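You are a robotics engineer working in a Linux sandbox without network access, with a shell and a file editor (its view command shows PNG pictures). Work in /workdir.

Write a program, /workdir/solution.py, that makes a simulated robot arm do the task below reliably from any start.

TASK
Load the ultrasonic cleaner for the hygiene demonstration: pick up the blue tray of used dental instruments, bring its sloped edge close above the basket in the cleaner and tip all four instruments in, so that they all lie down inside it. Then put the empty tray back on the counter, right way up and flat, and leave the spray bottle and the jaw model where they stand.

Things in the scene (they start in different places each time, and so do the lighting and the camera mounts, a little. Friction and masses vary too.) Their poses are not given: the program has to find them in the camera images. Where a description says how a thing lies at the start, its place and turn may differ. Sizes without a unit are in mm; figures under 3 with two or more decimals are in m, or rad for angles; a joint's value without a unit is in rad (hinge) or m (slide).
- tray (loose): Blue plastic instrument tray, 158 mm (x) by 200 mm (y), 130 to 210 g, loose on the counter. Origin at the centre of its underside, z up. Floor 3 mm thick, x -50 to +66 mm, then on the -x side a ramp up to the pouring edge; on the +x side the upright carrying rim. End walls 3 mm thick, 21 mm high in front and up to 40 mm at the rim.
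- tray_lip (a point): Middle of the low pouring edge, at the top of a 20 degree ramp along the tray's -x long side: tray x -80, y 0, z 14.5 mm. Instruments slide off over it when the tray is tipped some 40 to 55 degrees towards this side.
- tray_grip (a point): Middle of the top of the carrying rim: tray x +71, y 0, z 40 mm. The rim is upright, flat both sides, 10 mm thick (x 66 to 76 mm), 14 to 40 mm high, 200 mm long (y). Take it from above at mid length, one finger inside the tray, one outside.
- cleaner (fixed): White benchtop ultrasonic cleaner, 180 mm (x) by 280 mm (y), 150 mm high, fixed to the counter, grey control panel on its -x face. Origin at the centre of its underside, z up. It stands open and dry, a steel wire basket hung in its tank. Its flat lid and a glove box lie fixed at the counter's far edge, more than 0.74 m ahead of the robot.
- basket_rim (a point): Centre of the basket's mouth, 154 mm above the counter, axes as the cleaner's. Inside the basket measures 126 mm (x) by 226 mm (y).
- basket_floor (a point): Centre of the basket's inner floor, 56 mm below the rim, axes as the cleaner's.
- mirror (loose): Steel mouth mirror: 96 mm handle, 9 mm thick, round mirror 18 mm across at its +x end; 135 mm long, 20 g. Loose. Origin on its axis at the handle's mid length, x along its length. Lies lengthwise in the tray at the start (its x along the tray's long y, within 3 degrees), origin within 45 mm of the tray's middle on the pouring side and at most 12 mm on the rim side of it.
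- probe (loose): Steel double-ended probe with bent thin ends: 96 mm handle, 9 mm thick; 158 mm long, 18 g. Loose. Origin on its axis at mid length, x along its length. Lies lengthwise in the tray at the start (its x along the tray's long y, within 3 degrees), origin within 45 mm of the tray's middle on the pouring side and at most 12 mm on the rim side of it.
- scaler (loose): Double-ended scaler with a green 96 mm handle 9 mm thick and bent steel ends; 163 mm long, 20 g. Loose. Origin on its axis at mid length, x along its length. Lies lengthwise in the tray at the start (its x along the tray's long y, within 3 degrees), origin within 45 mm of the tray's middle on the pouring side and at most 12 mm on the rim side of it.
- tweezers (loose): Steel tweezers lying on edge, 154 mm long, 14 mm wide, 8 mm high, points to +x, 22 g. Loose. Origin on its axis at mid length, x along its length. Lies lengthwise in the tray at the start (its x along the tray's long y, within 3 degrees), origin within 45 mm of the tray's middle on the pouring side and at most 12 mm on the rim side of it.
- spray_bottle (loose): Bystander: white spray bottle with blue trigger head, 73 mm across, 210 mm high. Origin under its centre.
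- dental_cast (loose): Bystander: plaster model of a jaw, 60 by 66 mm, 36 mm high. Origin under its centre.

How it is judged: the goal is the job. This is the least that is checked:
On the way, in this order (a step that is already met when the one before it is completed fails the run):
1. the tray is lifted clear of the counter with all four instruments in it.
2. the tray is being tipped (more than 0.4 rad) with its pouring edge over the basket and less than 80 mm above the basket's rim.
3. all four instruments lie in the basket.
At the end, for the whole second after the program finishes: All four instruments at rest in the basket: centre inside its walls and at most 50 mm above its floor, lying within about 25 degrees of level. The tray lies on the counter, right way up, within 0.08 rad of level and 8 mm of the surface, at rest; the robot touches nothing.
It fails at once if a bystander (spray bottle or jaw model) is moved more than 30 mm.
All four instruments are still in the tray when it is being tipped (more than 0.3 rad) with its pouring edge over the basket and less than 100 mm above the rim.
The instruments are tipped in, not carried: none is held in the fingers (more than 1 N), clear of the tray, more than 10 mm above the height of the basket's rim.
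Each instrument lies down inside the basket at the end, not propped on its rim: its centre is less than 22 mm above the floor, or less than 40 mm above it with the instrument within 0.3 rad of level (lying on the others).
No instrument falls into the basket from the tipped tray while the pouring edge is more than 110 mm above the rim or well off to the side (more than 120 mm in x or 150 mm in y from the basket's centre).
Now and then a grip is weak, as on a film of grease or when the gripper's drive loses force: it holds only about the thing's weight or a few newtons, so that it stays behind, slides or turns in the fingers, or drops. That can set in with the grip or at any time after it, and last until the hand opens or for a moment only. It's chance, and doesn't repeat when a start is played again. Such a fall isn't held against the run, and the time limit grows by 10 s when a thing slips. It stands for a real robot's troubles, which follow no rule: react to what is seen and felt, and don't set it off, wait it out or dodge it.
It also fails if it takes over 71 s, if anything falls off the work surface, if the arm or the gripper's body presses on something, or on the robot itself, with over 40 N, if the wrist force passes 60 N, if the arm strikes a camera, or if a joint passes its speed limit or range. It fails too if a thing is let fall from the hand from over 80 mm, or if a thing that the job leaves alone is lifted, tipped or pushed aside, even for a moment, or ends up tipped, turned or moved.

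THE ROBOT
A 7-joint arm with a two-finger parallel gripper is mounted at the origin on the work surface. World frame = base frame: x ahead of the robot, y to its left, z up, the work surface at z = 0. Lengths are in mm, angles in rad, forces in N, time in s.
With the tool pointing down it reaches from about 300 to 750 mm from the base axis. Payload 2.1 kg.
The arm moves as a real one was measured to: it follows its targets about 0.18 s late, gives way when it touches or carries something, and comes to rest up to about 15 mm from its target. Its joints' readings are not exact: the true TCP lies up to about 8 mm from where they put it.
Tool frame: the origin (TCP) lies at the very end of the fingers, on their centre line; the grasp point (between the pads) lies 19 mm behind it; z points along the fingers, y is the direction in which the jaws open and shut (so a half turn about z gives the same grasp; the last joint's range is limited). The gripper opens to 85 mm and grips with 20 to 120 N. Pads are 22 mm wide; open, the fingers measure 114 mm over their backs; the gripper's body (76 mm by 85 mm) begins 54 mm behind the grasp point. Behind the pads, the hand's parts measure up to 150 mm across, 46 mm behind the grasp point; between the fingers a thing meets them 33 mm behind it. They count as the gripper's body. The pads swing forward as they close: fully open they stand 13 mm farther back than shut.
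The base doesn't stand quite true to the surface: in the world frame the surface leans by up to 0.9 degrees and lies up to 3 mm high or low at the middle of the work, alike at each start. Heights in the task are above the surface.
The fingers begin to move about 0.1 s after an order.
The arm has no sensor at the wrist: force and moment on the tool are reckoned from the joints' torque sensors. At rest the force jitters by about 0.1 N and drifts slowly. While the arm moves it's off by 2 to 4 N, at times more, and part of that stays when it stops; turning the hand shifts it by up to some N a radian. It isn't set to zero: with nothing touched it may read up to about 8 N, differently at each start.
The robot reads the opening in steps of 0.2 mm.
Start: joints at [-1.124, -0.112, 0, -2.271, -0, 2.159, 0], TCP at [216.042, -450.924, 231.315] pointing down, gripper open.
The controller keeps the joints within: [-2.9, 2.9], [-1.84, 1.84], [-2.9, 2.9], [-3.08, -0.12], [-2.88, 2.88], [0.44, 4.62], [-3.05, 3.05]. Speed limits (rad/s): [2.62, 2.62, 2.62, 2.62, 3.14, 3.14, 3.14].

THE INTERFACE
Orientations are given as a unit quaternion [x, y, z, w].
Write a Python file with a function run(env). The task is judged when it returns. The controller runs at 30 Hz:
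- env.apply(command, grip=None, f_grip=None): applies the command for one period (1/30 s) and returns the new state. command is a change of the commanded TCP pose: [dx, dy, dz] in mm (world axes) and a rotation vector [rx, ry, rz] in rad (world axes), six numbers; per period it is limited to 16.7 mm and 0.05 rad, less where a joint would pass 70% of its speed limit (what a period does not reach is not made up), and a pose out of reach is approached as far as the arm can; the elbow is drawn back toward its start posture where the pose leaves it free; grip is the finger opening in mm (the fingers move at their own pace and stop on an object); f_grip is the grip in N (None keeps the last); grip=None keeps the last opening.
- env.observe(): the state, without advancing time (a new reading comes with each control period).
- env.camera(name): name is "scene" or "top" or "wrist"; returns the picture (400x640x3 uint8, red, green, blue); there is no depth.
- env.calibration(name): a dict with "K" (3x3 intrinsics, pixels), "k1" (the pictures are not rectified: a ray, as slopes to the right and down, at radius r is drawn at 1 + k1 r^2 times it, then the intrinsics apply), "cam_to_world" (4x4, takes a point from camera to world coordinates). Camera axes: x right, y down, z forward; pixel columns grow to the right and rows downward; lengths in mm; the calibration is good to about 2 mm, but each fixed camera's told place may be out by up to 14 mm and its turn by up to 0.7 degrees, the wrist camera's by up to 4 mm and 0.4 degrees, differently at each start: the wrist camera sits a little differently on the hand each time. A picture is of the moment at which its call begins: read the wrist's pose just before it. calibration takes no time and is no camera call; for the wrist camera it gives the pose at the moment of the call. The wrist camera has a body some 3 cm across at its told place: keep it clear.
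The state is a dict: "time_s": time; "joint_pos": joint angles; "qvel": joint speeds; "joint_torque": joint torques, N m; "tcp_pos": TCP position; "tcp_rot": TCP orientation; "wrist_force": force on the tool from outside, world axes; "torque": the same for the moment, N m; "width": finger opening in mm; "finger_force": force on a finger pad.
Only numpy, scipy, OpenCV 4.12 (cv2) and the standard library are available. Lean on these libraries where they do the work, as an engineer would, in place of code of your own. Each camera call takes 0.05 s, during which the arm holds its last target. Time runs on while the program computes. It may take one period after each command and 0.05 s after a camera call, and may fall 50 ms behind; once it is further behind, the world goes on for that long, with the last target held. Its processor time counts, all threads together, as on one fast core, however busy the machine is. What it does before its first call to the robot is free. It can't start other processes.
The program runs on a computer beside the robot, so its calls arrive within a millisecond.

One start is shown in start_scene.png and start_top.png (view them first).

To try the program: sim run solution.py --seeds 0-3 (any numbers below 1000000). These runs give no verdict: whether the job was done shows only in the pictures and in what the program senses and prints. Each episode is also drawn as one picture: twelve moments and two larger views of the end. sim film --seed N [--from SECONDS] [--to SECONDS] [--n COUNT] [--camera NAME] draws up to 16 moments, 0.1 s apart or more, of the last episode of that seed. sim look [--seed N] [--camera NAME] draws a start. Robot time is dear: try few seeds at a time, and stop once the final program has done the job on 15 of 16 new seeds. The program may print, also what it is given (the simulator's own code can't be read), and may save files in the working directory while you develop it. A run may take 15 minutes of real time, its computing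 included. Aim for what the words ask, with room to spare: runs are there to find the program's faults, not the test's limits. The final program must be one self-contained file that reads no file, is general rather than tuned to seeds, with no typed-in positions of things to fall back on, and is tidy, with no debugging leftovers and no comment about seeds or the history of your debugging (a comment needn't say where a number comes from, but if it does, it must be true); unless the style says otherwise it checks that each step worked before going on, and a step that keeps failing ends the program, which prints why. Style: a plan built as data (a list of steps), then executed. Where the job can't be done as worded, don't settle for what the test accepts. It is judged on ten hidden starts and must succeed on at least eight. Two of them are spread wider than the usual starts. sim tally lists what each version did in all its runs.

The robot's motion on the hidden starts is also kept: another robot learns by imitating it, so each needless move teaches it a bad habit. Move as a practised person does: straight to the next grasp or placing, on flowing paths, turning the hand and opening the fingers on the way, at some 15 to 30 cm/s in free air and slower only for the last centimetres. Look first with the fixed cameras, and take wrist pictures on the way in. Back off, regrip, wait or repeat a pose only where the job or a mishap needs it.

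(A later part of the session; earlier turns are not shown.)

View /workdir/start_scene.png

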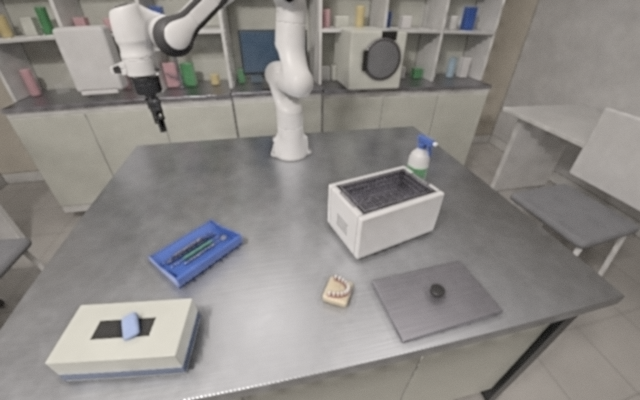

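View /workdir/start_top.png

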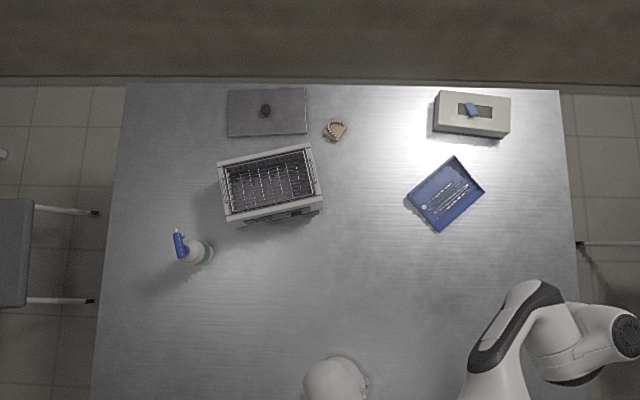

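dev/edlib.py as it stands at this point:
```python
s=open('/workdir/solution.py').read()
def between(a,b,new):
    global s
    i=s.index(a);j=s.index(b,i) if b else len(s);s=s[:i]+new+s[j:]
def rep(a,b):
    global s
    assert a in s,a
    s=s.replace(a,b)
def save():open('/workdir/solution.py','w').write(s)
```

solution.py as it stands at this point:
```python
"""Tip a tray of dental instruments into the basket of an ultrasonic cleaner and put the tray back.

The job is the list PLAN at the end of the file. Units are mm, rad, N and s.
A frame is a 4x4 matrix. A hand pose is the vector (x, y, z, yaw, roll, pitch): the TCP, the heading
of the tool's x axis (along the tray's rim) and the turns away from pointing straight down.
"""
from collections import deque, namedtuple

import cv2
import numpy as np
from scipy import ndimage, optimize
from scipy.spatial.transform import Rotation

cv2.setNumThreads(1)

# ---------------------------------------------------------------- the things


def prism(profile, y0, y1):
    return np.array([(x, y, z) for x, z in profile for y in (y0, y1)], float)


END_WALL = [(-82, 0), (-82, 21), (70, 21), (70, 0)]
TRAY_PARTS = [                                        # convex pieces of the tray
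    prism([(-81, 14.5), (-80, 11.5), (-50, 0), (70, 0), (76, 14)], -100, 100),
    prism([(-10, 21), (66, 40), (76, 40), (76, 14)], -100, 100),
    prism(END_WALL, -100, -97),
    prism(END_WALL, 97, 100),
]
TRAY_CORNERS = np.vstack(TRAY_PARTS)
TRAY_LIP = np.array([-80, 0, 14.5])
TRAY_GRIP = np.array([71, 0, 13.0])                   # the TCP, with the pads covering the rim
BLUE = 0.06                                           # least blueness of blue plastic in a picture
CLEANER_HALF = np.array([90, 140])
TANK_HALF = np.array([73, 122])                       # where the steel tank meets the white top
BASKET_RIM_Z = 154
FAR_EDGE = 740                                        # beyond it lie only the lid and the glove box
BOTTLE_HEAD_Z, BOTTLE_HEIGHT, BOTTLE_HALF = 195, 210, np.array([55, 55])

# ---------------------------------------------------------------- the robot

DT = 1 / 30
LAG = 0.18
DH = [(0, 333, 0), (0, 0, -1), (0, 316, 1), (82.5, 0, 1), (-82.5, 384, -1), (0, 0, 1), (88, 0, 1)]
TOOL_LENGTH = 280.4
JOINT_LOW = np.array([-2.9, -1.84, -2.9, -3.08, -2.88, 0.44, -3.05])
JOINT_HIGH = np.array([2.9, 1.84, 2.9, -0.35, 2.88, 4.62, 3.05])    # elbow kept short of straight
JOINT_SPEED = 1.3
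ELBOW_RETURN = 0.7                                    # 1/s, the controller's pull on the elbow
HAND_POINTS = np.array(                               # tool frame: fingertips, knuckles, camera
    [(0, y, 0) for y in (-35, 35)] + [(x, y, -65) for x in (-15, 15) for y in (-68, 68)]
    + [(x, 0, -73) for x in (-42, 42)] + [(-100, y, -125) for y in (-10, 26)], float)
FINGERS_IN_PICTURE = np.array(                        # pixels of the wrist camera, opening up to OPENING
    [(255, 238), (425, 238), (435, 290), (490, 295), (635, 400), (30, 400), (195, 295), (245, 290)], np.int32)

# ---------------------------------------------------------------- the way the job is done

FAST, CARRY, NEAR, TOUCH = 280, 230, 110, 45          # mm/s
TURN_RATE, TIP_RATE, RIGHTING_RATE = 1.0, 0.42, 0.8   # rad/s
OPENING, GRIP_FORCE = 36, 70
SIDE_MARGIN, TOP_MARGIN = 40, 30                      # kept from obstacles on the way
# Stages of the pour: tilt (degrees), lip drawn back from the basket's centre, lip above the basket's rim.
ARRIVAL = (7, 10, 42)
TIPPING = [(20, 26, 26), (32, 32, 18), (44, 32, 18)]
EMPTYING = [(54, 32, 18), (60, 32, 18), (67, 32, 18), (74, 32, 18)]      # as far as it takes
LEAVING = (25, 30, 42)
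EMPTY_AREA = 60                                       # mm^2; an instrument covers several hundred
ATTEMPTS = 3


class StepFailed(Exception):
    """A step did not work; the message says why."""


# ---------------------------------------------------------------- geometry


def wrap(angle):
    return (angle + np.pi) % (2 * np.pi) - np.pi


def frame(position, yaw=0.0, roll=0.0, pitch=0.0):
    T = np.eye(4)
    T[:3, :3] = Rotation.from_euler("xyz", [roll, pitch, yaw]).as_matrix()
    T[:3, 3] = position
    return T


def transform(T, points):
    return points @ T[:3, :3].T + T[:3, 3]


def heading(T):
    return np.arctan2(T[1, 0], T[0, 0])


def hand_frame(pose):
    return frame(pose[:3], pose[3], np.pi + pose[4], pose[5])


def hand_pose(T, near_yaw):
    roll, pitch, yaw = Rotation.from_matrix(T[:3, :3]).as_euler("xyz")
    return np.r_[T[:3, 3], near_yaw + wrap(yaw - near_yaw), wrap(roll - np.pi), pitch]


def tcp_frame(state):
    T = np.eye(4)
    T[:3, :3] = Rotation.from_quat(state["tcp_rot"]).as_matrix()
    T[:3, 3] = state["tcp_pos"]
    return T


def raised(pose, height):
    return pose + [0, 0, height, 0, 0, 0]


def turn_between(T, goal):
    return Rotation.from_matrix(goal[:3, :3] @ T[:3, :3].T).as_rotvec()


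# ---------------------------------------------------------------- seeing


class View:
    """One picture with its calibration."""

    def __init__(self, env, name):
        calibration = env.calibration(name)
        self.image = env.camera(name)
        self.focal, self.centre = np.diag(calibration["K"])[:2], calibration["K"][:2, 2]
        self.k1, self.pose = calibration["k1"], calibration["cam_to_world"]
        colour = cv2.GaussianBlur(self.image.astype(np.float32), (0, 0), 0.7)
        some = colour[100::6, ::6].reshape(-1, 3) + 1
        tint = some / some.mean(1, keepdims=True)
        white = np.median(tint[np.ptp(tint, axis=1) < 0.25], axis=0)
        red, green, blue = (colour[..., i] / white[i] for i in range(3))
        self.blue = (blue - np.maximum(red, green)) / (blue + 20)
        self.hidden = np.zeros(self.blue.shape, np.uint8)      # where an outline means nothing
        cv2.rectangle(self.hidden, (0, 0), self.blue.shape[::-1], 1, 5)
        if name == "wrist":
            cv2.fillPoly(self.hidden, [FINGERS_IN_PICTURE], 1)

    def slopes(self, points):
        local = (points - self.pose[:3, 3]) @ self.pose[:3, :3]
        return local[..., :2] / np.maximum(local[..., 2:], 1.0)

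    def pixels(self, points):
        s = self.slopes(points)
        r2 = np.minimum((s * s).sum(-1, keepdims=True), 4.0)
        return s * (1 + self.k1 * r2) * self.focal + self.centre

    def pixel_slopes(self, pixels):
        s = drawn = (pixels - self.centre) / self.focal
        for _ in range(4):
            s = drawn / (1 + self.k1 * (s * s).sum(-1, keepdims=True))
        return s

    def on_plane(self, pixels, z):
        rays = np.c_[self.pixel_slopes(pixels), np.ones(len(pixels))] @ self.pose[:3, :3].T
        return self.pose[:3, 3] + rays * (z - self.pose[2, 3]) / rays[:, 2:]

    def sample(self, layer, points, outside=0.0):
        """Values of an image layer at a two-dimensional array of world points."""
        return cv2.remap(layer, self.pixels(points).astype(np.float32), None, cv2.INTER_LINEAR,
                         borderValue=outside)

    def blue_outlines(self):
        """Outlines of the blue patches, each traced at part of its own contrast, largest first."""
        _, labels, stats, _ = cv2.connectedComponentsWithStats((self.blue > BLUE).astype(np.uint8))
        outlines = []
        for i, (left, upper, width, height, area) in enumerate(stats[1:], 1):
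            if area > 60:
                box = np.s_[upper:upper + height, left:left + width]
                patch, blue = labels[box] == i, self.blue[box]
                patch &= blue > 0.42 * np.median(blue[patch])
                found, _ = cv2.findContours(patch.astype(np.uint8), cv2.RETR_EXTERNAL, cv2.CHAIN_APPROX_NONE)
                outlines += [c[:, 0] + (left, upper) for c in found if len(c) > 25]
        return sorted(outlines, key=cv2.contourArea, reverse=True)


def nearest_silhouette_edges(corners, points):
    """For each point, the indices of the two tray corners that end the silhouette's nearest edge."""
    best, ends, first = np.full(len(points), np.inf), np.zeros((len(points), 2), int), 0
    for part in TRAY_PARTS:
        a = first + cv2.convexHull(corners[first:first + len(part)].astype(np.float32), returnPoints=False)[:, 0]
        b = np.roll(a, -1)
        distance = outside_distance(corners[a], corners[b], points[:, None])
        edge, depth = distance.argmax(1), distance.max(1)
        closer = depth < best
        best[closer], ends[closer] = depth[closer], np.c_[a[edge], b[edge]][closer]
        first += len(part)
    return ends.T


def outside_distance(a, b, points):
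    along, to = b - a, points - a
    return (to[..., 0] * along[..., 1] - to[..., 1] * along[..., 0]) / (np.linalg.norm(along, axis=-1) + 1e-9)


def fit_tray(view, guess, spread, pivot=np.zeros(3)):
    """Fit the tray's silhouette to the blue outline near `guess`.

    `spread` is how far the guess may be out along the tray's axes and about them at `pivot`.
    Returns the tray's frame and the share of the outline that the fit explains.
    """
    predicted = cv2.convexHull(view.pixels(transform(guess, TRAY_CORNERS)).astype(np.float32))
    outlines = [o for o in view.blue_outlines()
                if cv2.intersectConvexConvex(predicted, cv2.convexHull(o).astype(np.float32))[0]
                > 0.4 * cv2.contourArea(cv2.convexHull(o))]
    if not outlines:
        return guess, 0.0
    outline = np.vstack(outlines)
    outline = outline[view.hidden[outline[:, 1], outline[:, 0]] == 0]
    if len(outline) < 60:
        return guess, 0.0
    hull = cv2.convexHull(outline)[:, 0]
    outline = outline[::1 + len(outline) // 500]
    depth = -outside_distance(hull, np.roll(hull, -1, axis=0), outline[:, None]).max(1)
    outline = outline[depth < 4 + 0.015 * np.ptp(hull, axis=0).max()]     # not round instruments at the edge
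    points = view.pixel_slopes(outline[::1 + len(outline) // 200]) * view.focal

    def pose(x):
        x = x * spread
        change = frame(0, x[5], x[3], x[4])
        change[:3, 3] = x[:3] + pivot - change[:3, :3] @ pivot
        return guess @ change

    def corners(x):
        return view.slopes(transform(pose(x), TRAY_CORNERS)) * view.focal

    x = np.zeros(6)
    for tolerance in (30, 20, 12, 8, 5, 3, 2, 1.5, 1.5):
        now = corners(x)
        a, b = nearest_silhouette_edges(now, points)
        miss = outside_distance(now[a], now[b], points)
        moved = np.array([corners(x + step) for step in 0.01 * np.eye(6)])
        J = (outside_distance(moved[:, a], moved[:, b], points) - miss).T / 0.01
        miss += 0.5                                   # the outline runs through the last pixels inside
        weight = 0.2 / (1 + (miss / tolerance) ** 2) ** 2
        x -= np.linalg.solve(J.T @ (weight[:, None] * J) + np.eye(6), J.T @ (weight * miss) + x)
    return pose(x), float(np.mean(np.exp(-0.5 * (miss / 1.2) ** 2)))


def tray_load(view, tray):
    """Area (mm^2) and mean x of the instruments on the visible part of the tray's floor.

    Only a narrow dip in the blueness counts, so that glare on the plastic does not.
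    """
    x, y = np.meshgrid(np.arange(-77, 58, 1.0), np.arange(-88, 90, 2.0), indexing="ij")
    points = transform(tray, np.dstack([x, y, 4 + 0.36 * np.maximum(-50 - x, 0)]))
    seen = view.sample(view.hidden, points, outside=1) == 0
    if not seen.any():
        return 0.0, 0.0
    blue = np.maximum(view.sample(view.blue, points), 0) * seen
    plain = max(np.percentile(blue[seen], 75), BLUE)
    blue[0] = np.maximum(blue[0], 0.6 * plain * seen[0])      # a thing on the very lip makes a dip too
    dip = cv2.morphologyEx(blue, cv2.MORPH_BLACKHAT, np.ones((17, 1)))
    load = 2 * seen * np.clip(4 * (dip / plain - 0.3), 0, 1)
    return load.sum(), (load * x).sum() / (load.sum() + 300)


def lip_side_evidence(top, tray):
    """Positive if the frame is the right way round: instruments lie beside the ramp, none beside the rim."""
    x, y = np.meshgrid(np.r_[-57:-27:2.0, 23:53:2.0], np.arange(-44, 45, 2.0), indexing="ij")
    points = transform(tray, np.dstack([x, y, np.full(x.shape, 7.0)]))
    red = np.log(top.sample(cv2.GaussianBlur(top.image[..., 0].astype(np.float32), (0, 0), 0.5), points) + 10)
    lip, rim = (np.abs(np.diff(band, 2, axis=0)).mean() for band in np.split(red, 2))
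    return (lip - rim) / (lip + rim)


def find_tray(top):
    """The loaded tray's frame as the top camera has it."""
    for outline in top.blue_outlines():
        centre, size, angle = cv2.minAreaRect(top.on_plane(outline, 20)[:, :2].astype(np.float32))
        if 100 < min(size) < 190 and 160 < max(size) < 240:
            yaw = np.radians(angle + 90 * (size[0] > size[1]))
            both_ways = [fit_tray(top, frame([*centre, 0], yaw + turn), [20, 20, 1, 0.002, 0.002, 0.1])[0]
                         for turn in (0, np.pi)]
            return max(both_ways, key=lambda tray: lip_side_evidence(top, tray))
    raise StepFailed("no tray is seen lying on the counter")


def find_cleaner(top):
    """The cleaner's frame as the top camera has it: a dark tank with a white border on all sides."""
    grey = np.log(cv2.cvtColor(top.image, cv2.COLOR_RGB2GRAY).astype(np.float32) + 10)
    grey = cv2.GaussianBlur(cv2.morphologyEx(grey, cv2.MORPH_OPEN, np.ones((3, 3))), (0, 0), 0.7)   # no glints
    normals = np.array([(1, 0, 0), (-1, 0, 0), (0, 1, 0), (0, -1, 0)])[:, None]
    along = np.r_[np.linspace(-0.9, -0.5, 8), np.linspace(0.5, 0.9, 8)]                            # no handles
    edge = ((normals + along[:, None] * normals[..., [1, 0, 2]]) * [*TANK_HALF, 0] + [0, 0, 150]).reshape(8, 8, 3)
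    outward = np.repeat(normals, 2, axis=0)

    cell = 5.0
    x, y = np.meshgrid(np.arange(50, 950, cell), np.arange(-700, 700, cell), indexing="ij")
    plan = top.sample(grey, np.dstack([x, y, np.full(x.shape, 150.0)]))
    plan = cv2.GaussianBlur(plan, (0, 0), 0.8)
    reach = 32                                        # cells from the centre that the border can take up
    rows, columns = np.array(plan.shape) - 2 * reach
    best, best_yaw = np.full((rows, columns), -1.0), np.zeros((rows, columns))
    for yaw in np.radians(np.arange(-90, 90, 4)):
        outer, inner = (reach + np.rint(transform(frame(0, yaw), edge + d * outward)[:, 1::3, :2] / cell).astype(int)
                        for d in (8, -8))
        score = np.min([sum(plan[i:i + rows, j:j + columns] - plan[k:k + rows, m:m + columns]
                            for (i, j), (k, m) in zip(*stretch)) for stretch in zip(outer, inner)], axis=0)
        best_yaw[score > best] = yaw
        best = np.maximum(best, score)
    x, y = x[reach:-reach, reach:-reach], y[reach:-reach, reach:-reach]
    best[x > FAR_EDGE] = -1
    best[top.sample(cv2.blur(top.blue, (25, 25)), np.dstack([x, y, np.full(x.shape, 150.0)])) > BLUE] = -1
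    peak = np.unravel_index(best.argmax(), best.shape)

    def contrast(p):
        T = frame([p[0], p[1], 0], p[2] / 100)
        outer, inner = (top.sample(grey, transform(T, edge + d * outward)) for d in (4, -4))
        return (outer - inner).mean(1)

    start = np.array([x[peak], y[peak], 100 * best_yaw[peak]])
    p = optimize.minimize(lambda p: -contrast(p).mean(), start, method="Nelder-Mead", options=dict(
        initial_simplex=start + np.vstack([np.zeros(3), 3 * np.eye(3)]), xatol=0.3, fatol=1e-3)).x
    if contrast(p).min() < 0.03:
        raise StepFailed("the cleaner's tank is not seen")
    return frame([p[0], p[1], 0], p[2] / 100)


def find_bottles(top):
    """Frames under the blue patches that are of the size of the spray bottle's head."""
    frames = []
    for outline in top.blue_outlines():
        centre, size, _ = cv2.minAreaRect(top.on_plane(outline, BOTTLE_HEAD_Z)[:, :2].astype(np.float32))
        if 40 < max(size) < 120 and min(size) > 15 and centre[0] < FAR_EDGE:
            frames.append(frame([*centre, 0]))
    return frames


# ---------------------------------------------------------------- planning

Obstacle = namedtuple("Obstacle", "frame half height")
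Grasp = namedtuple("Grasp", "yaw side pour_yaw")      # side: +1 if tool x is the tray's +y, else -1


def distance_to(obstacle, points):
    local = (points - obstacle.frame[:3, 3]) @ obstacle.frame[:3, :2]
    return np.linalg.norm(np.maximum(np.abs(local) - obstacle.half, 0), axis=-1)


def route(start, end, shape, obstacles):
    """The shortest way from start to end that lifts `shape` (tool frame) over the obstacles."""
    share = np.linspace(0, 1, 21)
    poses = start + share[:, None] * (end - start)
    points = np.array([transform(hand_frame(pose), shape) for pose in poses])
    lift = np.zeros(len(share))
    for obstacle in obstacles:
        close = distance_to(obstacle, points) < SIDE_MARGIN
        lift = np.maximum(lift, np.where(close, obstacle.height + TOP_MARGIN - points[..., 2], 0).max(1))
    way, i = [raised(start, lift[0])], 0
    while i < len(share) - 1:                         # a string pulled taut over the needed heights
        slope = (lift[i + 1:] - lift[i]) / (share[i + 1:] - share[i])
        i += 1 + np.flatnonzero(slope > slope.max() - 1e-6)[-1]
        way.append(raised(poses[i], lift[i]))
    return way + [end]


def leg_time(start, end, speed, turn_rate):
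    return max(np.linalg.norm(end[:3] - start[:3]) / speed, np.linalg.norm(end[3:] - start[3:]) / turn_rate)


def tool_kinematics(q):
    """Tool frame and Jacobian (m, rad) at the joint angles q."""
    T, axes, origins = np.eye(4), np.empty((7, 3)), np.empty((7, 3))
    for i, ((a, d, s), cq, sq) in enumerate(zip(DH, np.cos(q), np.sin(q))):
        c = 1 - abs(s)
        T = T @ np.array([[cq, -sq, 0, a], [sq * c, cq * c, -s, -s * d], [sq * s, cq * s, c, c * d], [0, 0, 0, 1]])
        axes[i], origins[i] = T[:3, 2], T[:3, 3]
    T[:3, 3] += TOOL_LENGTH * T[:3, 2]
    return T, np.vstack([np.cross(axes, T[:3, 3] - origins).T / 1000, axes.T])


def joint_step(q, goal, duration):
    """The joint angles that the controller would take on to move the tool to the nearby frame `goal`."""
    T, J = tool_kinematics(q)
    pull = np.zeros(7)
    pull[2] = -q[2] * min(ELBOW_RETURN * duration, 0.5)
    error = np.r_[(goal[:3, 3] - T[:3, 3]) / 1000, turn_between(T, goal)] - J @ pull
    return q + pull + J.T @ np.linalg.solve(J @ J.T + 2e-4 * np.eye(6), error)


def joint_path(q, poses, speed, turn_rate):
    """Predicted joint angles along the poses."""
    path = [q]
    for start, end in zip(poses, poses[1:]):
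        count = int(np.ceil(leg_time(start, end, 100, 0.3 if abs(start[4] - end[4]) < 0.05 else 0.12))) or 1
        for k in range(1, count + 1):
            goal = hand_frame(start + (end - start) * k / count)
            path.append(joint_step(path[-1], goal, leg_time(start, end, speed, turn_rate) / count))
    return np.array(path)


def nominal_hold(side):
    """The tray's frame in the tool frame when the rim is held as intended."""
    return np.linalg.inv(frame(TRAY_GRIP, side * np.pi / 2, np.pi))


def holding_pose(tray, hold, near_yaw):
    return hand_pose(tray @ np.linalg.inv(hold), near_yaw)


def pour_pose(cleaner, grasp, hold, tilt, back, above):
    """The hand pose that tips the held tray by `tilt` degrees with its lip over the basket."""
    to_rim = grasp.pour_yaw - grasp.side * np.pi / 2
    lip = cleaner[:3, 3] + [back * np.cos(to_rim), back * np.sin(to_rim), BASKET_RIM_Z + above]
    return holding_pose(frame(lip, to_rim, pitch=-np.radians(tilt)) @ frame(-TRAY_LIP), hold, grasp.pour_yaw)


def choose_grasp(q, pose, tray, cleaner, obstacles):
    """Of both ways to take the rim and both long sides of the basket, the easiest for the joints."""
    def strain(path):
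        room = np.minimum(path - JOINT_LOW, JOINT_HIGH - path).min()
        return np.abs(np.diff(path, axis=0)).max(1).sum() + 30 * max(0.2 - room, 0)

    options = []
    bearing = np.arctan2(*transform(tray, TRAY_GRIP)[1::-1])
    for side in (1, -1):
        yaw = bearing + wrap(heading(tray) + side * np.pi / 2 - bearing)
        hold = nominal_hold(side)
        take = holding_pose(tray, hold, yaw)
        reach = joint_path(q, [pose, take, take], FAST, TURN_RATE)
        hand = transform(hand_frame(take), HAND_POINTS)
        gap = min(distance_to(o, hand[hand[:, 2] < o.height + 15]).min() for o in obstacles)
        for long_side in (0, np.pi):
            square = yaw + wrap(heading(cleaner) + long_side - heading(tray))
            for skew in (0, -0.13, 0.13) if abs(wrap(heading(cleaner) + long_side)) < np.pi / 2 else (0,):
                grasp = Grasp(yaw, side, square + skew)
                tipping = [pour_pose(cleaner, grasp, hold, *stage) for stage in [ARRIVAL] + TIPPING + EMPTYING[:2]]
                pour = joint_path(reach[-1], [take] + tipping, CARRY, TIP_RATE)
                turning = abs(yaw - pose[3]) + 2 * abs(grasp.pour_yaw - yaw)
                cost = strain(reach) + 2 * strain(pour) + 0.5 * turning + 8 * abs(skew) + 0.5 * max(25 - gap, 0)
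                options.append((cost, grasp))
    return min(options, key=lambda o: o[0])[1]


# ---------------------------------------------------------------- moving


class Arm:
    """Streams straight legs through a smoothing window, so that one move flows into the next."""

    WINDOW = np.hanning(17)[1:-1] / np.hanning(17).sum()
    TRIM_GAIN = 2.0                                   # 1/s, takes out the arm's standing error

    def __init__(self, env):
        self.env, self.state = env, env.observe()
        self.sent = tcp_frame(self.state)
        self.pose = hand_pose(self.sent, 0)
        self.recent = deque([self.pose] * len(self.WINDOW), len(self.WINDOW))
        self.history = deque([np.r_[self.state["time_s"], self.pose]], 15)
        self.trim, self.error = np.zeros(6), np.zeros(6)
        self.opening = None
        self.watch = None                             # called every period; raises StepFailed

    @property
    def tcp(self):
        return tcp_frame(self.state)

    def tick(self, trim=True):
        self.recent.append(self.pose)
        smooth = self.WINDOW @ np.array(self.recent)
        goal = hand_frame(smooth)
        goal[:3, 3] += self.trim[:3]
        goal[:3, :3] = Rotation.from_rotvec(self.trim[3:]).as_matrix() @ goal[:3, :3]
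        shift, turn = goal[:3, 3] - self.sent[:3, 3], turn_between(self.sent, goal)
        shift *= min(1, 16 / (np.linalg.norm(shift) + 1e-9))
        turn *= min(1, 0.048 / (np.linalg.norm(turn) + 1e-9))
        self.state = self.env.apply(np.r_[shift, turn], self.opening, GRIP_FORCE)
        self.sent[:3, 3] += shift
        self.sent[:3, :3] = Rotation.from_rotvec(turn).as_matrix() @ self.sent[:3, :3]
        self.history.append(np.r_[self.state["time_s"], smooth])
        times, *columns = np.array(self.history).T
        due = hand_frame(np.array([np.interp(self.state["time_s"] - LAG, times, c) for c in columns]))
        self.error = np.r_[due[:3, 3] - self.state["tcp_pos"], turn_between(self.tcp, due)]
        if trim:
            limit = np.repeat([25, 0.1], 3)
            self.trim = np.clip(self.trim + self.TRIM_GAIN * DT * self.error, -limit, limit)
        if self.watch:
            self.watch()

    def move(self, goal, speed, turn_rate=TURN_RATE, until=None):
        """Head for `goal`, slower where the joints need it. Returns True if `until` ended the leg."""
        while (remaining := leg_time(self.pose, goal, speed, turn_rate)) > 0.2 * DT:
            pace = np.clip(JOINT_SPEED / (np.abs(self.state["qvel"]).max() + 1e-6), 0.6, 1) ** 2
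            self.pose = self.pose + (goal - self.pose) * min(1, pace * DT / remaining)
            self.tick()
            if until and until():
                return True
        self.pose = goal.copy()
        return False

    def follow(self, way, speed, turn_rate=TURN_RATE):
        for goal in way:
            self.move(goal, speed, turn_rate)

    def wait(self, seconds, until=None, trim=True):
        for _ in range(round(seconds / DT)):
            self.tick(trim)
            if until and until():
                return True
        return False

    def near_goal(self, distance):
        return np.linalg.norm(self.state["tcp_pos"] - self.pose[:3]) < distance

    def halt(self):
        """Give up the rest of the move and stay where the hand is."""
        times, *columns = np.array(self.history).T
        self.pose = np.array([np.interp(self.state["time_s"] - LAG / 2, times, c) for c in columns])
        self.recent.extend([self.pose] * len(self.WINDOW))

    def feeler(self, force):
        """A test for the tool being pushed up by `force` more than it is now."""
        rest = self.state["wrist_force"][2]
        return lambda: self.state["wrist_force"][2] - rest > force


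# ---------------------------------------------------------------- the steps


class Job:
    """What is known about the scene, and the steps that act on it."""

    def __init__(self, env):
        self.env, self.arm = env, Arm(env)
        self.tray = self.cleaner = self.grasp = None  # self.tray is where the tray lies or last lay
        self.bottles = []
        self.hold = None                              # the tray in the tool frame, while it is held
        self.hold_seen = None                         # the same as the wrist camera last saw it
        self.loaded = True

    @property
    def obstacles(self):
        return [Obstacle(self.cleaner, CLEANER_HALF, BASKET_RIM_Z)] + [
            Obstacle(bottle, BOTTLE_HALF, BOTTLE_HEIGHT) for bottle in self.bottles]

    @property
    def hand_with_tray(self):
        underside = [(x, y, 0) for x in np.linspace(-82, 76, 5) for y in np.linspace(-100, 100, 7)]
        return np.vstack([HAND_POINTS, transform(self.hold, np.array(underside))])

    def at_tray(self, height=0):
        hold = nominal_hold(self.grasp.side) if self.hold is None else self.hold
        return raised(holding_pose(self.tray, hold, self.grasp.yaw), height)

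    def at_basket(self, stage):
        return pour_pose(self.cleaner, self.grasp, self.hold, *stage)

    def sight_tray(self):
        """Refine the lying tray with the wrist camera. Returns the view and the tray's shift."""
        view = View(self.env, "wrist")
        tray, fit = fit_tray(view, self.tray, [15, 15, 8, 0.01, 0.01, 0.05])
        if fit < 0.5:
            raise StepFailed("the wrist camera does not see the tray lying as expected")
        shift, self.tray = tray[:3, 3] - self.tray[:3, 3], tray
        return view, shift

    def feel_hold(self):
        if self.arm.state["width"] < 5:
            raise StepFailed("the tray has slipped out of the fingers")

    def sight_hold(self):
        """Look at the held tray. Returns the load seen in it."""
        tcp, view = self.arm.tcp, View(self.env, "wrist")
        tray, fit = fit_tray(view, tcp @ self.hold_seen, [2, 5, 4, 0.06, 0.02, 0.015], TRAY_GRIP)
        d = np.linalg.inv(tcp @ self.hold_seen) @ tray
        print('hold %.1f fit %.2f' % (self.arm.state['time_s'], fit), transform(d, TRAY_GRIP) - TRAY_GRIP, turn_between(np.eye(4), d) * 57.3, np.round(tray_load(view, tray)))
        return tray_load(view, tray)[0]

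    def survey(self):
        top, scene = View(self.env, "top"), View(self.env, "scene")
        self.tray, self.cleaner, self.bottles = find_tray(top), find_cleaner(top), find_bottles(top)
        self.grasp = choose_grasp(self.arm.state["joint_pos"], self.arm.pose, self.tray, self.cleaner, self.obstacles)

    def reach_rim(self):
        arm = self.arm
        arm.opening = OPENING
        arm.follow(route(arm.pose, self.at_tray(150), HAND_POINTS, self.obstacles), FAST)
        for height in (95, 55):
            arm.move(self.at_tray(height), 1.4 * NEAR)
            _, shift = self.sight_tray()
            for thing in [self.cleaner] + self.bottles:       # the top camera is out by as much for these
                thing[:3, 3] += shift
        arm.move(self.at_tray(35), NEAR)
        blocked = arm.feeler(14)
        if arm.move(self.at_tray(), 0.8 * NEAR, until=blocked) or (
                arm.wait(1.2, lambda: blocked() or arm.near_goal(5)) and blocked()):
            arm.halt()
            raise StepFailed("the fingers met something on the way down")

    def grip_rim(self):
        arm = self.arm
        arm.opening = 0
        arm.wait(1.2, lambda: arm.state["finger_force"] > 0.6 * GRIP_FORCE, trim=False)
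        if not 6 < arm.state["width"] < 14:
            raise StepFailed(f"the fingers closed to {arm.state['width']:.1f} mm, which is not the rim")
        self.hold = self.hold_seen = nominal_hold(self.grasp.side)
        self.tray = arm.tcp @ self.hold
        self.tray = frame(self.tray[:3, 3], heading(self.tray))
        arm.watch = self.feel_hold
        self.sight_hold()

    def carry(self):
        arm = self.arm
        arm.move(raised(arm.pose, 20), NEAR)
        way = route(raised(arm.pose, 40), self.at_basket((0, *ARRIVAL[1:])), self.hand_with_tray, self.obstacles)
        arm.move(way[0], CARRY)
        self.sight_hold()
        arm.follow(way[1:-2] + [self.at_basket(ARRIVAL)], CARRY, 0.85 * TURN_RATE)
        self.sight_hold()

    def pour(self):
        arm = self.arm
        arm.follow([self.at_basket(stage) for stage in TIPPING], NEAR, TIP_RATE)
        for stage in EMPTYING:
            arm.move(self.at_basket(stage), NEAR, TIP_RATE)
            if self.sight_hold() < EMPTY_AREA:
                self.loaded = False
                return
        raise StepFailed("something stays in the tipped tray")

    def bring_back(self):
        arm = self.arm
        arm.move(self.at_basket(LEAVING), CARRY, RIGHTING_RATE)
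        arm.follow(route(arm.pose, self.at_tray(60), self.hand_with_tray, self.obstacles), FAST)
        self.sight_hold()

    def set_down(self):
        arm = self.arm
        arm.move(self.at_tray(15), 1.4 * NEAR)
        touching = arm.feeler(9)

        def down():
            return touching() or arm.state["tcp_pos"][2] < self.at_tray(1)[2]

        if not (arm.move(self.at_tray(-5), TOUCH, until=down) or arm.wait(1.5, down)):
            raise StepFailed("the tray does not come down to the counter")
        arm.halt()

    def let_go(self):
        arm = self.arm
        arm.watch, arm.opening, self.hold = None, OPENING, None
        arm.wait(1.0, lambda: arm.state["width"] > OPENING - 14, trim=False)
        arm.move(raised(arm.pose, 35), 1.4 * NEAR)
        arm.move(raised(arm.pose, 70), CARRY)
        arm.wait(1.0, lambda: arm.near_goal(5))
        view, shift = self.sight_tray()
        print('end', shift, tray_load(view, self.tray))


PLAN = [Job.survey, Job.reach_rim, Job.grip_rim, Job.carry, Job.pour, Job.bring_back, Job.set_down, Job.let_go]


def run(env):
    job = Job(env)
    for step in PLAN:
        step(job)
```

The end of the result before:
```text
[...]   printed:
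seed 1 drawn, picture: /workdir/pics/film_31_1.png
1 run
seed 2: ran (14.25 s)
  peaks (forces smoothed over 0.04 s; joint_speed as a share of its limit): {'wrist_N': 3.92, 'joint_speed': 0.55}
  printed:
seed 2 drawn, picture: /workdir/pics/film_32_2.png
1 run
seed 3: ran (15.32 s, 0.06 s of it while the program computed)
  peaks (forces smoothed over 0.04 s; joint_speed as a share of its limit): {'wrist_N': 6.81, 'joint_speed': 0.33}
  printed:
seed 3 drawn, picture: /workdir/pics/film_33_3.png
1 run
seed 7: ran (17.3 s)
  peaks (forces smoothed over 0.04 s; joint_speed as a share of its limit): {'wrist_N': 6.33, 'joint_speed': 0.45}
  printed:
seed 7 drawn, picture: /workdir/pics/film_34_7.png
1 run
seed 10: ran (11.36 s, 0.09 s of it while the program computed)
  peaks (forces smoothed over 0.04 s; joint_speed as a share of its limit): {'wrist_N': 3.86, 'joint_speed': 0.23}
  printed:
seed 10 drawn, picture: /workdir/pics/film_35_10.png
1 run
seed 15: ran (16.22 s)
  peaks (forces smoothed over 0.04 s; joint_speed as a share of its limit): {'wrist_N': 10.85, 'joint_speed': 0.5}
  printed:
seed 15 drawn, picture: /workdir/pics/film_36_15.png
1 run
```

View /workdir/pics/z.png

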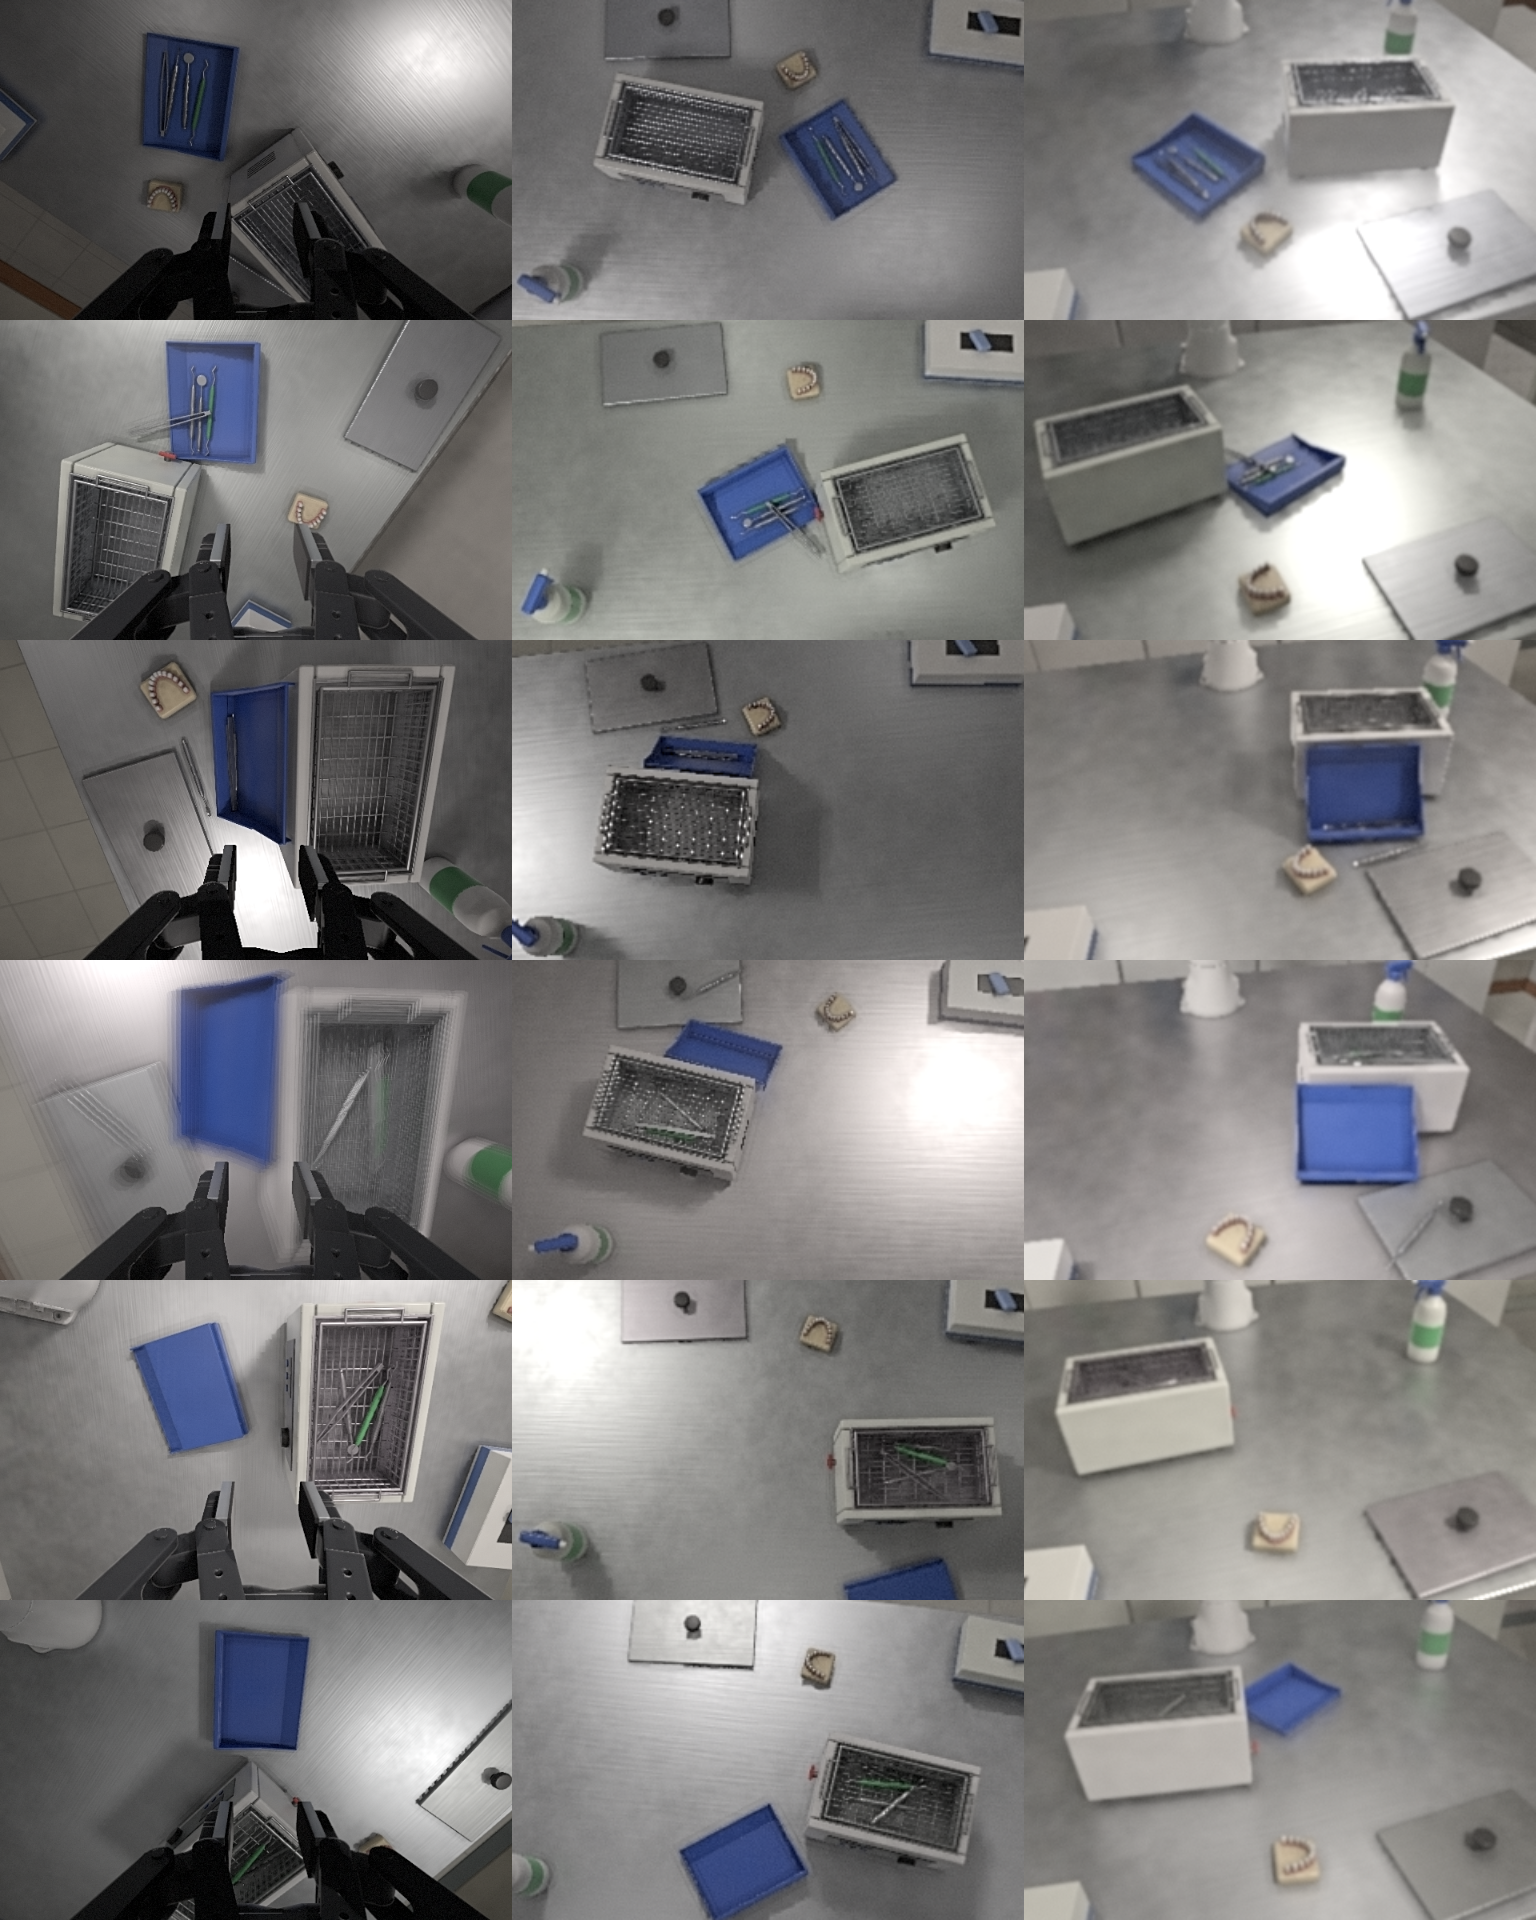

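```bash
cd /workdir; cat > dev/ed5.py <<'E'
from edlib import *
rep('OPENING, GRIP_FORCE = 36, 70','OPENING, GRIP_FORCE = 42, 70')
between('ARRIVAL = (','\n\nclass StepF','''ARRIVAL = (7, 10, 42)
TIPPING = [(20, 24, 27), (32, 29, 19), (44, 29, 19)]
EMPTYING = [(54, 29, 19), (60, 29, 19), (67, 29, 19), (74, 29, 19)]      # only as far as it takes
LEAVING = (25, 27, 44)
HOVER = 70                                            # the tray moves sideways only above this height
EMPTY_AREA = 80                                       # mm^2; an instrument covers several hundred
SLIP = 10                                             # a corner of the held tray moving this far is a slip
LOOK_PERIOD = 1.0                                     # between glances at the held tray
ATTEMPTS = 3
''')
rep('''def raised(''','''def lean(T):
    return np.arccos(min(T[2, 2], 1.0))


def laid_flat(T, z):
    return frame([T[0, 3], T[1, 3], z], heading(T))


def raised(''')
between('def find_tray','def find_cleaner','''def find_tray(top):
    """The lying tray's frame as the top camera has it, one and the other way round."""
    for outline in top.blue_outlines():
        centre, size, angle = cv2.minAreaRect(top.on_plane(outline, 20)[:, :2].astype(np.float32))
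        if 100 < min(size) < 190 and 160 < max(size) < 240:
            yaw = np.radians(angle + 90 * (size[0] > size[1]))
            return [fit_tray(top, frame([*centre, 0], yaw + turn), [20, 20, 1, 0.002, 0.002, 0.1])[0]
                    for turn in (0, np.pi)]
    raise StepFailed("no tray is seen lying on the counter")


''')
rep('contrast(p).min() < 0.03','contrast(p).min() < 0.05')
between('Grasp = namedtuple','\n\ndef distance_to','''# side: +1 if the tool's x axis is the tray's +y, else -1. inset: the hand comes down this far towards the
# tray's middle, to keep off a thing behind the rim. gap: what is then left between the hand and that thing.
Grasp = namedtuple("Grasp", "side pour_yaw inset gap")
''')
between('def holding_pose','def pour_pose','''def holding_pose(tray, hold, near_yaw=None):
    """The hand pose for the tray's frame; by default with the last joint within half a turn of its middle."""
    tool = tray @ np.linalg.inv(hold)
    return hand_pose(tool, np.arctan2(tool[1, 3], tool[0, 3]) if near_yaw is None else near_yaw)


def hand_with_tray(hold):
    underside = [(x, y, 0) for x in np.linspace(-82, 76, 5) for y in np.linspace(-100, 100, 7)]
    return np.vstack([HAND_POINTS, transform(hold, np.array(underside))])


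def clearance(pose, shape, obstacles):
    """The least sideways distance from `shape` (tool frame) to the obstacles that stand as high."""
    points = transform(hand_frame(pose), shape)
    return min((distance_to(o, points[points[:, 2] < o.height + 15]).min(initial=np.inf) for o in obstacles),
               default=np.inf)


''')
between('    options = []','# ---------------------------------------------------------------- moving','''    options = []
    for side in (1, -1):
        hold = nominal_hold(side)
        gaps = {inset: min(clearance(holding_pose(tray @ frame([-inset, 0, 0]), hold), HAND_POINTS, obstacles), 25)
                for inset in (0, 10)}
        inset = max(gaps, key=gaps.get) if gaps[0] < 15 else 0
        take = holding_pose(tray, hold)
        reach = joint_path(q, [pose, take], FAST, TURN_RATE)
        for long_side in (0, np.pi):
            square = take[3] + wrap(heading(cleaner) + long_side - heading(tray))
            # Tipping towards the base can straighten the wrist; a slightly skew lip steers round that.
            for skew in (0, -0.12, 0.12) if np.cos(heading(cleaner) + long_side) > 0 else (0,):
                grasp = Grasp(side, square + skew, inset, gaps[inset])
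                tipping = [pour_pose(cleaner, grasp, hold, *stage) for stage in [ARRIVAL] + TIPPING + EMPTYING[:2]]
                pour = joint_path(reach[-1], [take] + tipping, CARRY, TIP_RATE)
                turning = abs(take[3] - pose[3]) + 2 * abs(grasp.pour_yaw - take[3])
                bystander_gap = min(clearance(p, hand_with_tray(hold), obstacles[1:]) for p in tipping[:2])
                crowding = 25 - grasp.gap + max(25 - bystander_gap, 0)
                options.append((strain(reach) + 2 * strain(pour) + 0.5 * (turning + crowding) + 8 * abs(skew), grasp))
    return min(options, key=lambda option: option[0])[1]


''')
rep('def choose_grasp(q, pose, tray, cleaner, obstacles):','def choose_grasp(q, pose, tray, cleaner, bottles):')
rep('''    options = []
    for side''','''    options, obstacles = [], [cleaner_obstacle(cleaner)] + bottles
    for side''')
rep('obstacles[1:]','bottles')
rep('def distance_to','''def cleaner_obstacle(cleaner):
    return Obstacle(cleaner, CLEANER_HALF, BASKET_RIM_Z)


def distance_to''')
rep('Obstacle = namedtuple("Obstacle", "frame half height")\n','')
rep('''class StepFailed''','''Obstacle = namedtuple("Obstacle", "frame half height")


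class StepFailed''')
between('def find_bottles','# ---------------------------------------------------------------- planning','''def find_bottles(top):
    """An obstacle under each blue patch that is of the size of the spray bottle's head."""
    bottles = []
    for outline in top.blue_outlines():
        centre, size, _ = cv2.minAreaRect(top.on_plane(outline, BOTTLE_HEAD_Z)[:, :2].astype(np.float32))
        if 40 < max(size) < 120 and min(size) > 15 and centre[0] < FAR_EDGE:
            bottles.append(Obstacle(frame([*centre, 0]), BOTTLE_HALF, BOTTLE_HEIGHT))
    return bottles


''')
# the arm
rep('''        self.trim, self.error = np.zeros(6), np.zeros(6)
''','''        self.joints = self.state["joint_pos"]         # predicted for self.pose, the head of the move
        self.trim = np.zeros(6)
''')
between("        times, *columns = np.array(self.history).T\n        due","        if self.watch",'''        if trim:
            due = hand_frame(self.earlier(LAG))
            error = np.r_[due[:3, 3] - self.state["tcp_pos"], turn_between(self.tcp, due)]
            self.trim = np.clip(self.trim + self.TRIM_GAIN * DT * error, -self.TRIM_LIMIT, self.TRIM_LIMIT)
''')
rep('''standing error
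''','''standing error
    TRIM_LIMIT = np.repeat([25, 0.1], 3)
''')
rep('''    def tick(self''','''    def earlier(self, seconds):
        times, *columns = np.array(self.history).T
        return np.array([np.interp(self.state["time_s"] - seconds, times, column) for column in columns])

    def tick(self''')
between("            pace = np.clip","            self.tick()\n            if until",'''            step = (goal - self.pose) * min(1, DT / remaining)
            joint_rate = np.abs(joint_step(self.joints, hand_frame(self.pose + step), 0) - self.joints).max() / DT
            self.pose = self.pose + step * np.clip(JOINT_SPEED / (joint_rate + 1e-6), 0.3, 1)
            self.joints = joint_step(self.joints, hand_frame(self.pose), DT)
''')
between("        times, *columns = np.array(self.history).T\n        self.pose","        self.recent.extend",'''        self.pose, self.joints = self.earlier(LAG / 2), self.state["joint_pos"]
''')
between('class Job:',None,'''class Job:
    """What is known about the scene, and the steps that act on it. A step raises StepFailed if it goes wrong."""

    def __init__(self, env):
        self.env, self.arm = env, Arm(env)
        self.lookout = self.arm.pose.copy()           # here the arm is out of the top camera's way
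        self.cleaner, self.bottles, self.grasp = None, [], None
        self.top_error = np.zeros(3)                  # what the wrist camera adds to the top camera's places
        self.tray = None                              # the tray's frame where it lies or last lay
        self.tray_known = False
        self.home = None                              # the tray's frame where it was first taken
        self.hold = None                              # the tray in the tool frame, while it is held
        self.hold_seen = None                         # the same according to the wrist camera
        self.grip_width = self.looked_at = self.full_load = None
        self.loaded, self.over_basket, self.put_back = True, False, False

    @property
    def obstacles(self):
        return [cleaner_obstacle(self.cleaner)] + self.bottles

    def over_rim(self, height=0):
        return holding_pose(self.tray @ frame([-self.grasp.inset, 0, height]), nominal_hold(self.grasp.side))

    def over_home(self, height):
        return raised(holding_pose(self.home, self.hold), height)

    def at_basket(self, stage):
        return pour_pose(self.cleaner, self.grasp, self.hold, *stage)

    def plan_grasp(self):
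        self.grasp = choose_grasp(self.arm.state["joint_pos"], self.arm.pose, self.tray, self.cleaner, self.bottles)
        self.tray_known = True

    # ---- checks

    def sight_tray(self):
        """Refine the lying tray's frame with the wrist camera. Returns the load's area and mean x."""
        view = View(self.env, "wrist")
        tilt = 0.01 if self.home is None else 0.04    # untouched, the tray is sure to lie flat
        tray, fit = fit_tray(view, self.tray, [15, 15, 8, tilt, tilt, 0.05])
        if fit < 0.5:
            self.tray_known = False
            raise StepFailed("the wrist camera does not see the tray lying where it should")
        if self.home is None:
            shift = tray[:3, 3] - self.tray[:3, 3]
            self.top_error += shift
            for obstacle in self.obstacles:
                obstacle.frame[:3, 3] += shift
        self.tray = tray
        return tray_load(view, tray)

    def sight_hold(self):
        """Follow the held tray in the wrist camera. Returns how far it has slipped and the load's area."""
        self.looked_at = self.arm.state["time_s"]
        tcp, view = self.arm.tcp, View(self.env, "wrist")
        expected = tcp @ self.hold_seen
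        tray, fit = fit_tray(view, expected, [2, 5, 4, 0.06, 0.02, 0.015], TRAY_GRIP)
        if fit < 0.55:
            tray, fit = fit_tray(view, tray, [2, 10, 10, 0.3, 0.1, 0.03], TRAY_GRIP)
        if fit < 0.55:                                # the picture does not tell; the fingers still feel the rim
            return 0.0, tray_load(view, expected)[0]
        slip = np.linalg.norm(transform(tray, TRAY_CORNERS) - transform(expected, TRAY_CORNERS), axis=1).max()
        if slip > SLIP:
            self.hold = self.hold @ np.linalg.inv(expected) @ tray
            self.hold_seen = np.linalg.inv(tcp) @ tray
        return slip, tray_load(view, tray)[0]

    def watch_hold(self):
        """Runs every period while the tray is held."""
        state = self.arm.state
        if state["width"] < self.grip_width - 4:
            tray = self.arm.tcp @ self.hold
            self.tray, self.tray_known = laid_flat(tray, self.home[2, 3]), tray[2, 3] < HOVER
            self.hold, self.over_basket, self.arm.watch = None, False, None
            raise StepFailed("the tray has slipped out of the fingers")
        weak = state["finger_force"] < 0.3 * GRIP_FORCE or state["width"] > self.grip_width + 2
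        if state["time_s"] - self.looked_at > (LOOK_PERIOD / 4 if weak else LOOK_PERIOD):
            slip, _ = self.sight_hold()
            if self.loaded and not self.put_off and (weak or slip > SLIP):
                raise StepFailed("the tray is slipping in the fingers")

    # ---- steps

    def survey(self):
        top = View(self.env, "top")
        self.tray = max(find_tray(top), key=lambda tray: lip_side_evidence(top, tray))
        self.cleaner, self.bottles = find_cleaner(top), find_bottles(top)
        self.plan_grasp()

    def reach_rim(self):
        arm = self.arm
        arm.opening = OPENING
        arm.follow(route(arm.pose, self.over_rim(150), HAND_POINTS, self.obstacles), FAST)
        for height in (95, 55):
            arm.move(self.over_rim(height), 1.4 * NEAR)
            load, load_x = self.sight_tray()
            if self.home is None and load_x > 5:
                self.tray = self.tray @ frame([-6, 0, 0], np.pi)
                self.plan_grasp()
                raise StepFailed("the rim is on the tray's other side")
        if self.home is None:
            self.full_load = load
        elif self.loaded and load < 0.4 * self.full_load and not self.tipped:
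            raise GiveUp("the instruments have fallen out of the tray")
        arm.move(self.over_rim(35), NEAR)
        blocked = arm.feeler(14)
        if arm.move(self.over_rim(), 0.8 * NEAR, until=blocked) or (
                arm.wait(1.2, lambda: blocked() or arm.near_goal(5)) and blocked()):
            raise StepFailed("the hand met something on the way down")

    def grip_rim(self):
        arm = self.arm
        arm.opening = 0
        arm.wait(1.0, lambda: arm.state["finger_force"] > 0.6 * GRIP_FORCE, trim=False)
        if not 6 < arm.state["width"] < 14:
            raise StepFailed(f"the fingers closed to {arm.state['width']:.1f} mm, which is not the rim")
        self.hold, self.grip_width = nominal_hold(self.grasp.side), arm.state["width"]
        held = arm.tcp @ self.hold
        if self.home is None:
            self.home = laid_flat(held, held[2, 3])
        seen, fit = fit_tray(View(self.env, "wrist"), held, [2, 5, 4, 0.02, 0.02, 0.015], TRAY_GRIP)
        self.hold_seen = self.hold @ np.linalg.inv(held) @ seen if fit > 0.55 else self.hold
        self.looked_at, self.put_back, self.put_off = arm.state["time_s"], False, False
        arm.watch = self.watch_hold

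    def lift(self):
        arm = self.arm
        arm.move(raised(arm.pose, 20), NEAR)
        arm.move(raised(arm.pose, HOVER - 20), CARRY)

    def carry(self):
        arm = self.arm
        level = self.at_basket((0, *ARRIVAL[1:]))
        way = route(arm.pose, level, hand_with_tray(self.hold), self.obstacles)
        way = [pose for pose in way if np.linalg.norm(pose[:3] - level[:3]) > 15] + [self.at_basket(ARRIVAL)]
        arm.follow(way, CARRY, 0.85 * TURN_RATE)

    def pour(self):
        arm = self.arm
        self.over_basket = self.put_off = self.tipped = True
        for stage in TIPPING:
            arm.move(self.at_basket(stage), NEAR, TIP_RATE)
        for stage in EMPTYING:
            arm.move(self.at_basket(stage), NEAR, TIP_RATE)
            if stage == EMPTYING[-1]:
                arm.wait(0.8)
            if self.sight_hold()[1] < EMPTY_AREA:
                self.loaded = False
                return
        raise StepFailed("something stays in the tipped tray")

    def bring_back(self):
        arm = self.arm
        self.put_off = True
        if self.over_basket:
            arm.move(self.at_basket(LEAVING), CARRY, RIGHTING_RATE)
            self.over_basket = False
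        if np.linalg.norm(arm.pose[:2] - self.over_home(0)[:2]) > 15:
            arm.follow(route(arm.pose, self.over_home(HOVER), hand_with_tray(self.hold), self.obstacles), FAST)

    def set_down(self):
        arm = self.arm
        arm.move(self.over_home(15), 1.4 * NEAR)
        touching = arm.feeler(9)

        def down():
            return arm.near_goal(30) and (touching() or arm.state["tcp_pos"][2] < self.over_home(1)[2])

        if not (arm.move(self.over_home(-5), TOUCH, until=down) or arm.wait(1.5, down)):
            raise StepFailed("the tray does not come down to the counter")
        arm.halt()
        self.tray, self.tray_known = laid_flat(arm.tcp @ self.hold, self.home[2, 3]), True
        self.hold, arm.watch = None, None

    def let_go(self):
        arm = self.arm
        arm.opening = OPENING
        if not arm.wait(1.0, lambda: arm.state["width"] > OPENING - 16, trim=False):
            raise StepFailed("the fingers do not open")
        arm.move(raised(arm.pose, 35), 1.4 * NEAR)
        arm.move(raised(arm.pose, 70), CARRY)

    def check_tray(self):
        self.arm.wait(1.0, lambda: self.arm.near_goal(8))
        load, _ = self.sight_tray()
        if lean(self.tray) > 0.07 or self.tray[2, 3] > self.home[2, 3] + 12:
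            raise StepFailed("the tray does not lie flat on the counter")
        if load > 2 * EMPTY_AREA:
            self.loaded = True
            raise StepFailed("an instrument is still in the tray")
        self.put_back = True

    def find_tray_again(self):
        arm = self.arm
        arm.follow(route(raised(arm.pose, 0), self.lookout, HAND_POINTS, self.obstacles), FAST)
        arm.wait(1.0, lambda: arm.near_goal(20))
        tray = max(find_tray(View(self.env, "top")), key=lambda T: np.cos(heading(T) - heading(self.tray)))
        self.tray = frame(self.top_error) @ tray
        self.plan_grasp()
''')
save()
E
echo
```

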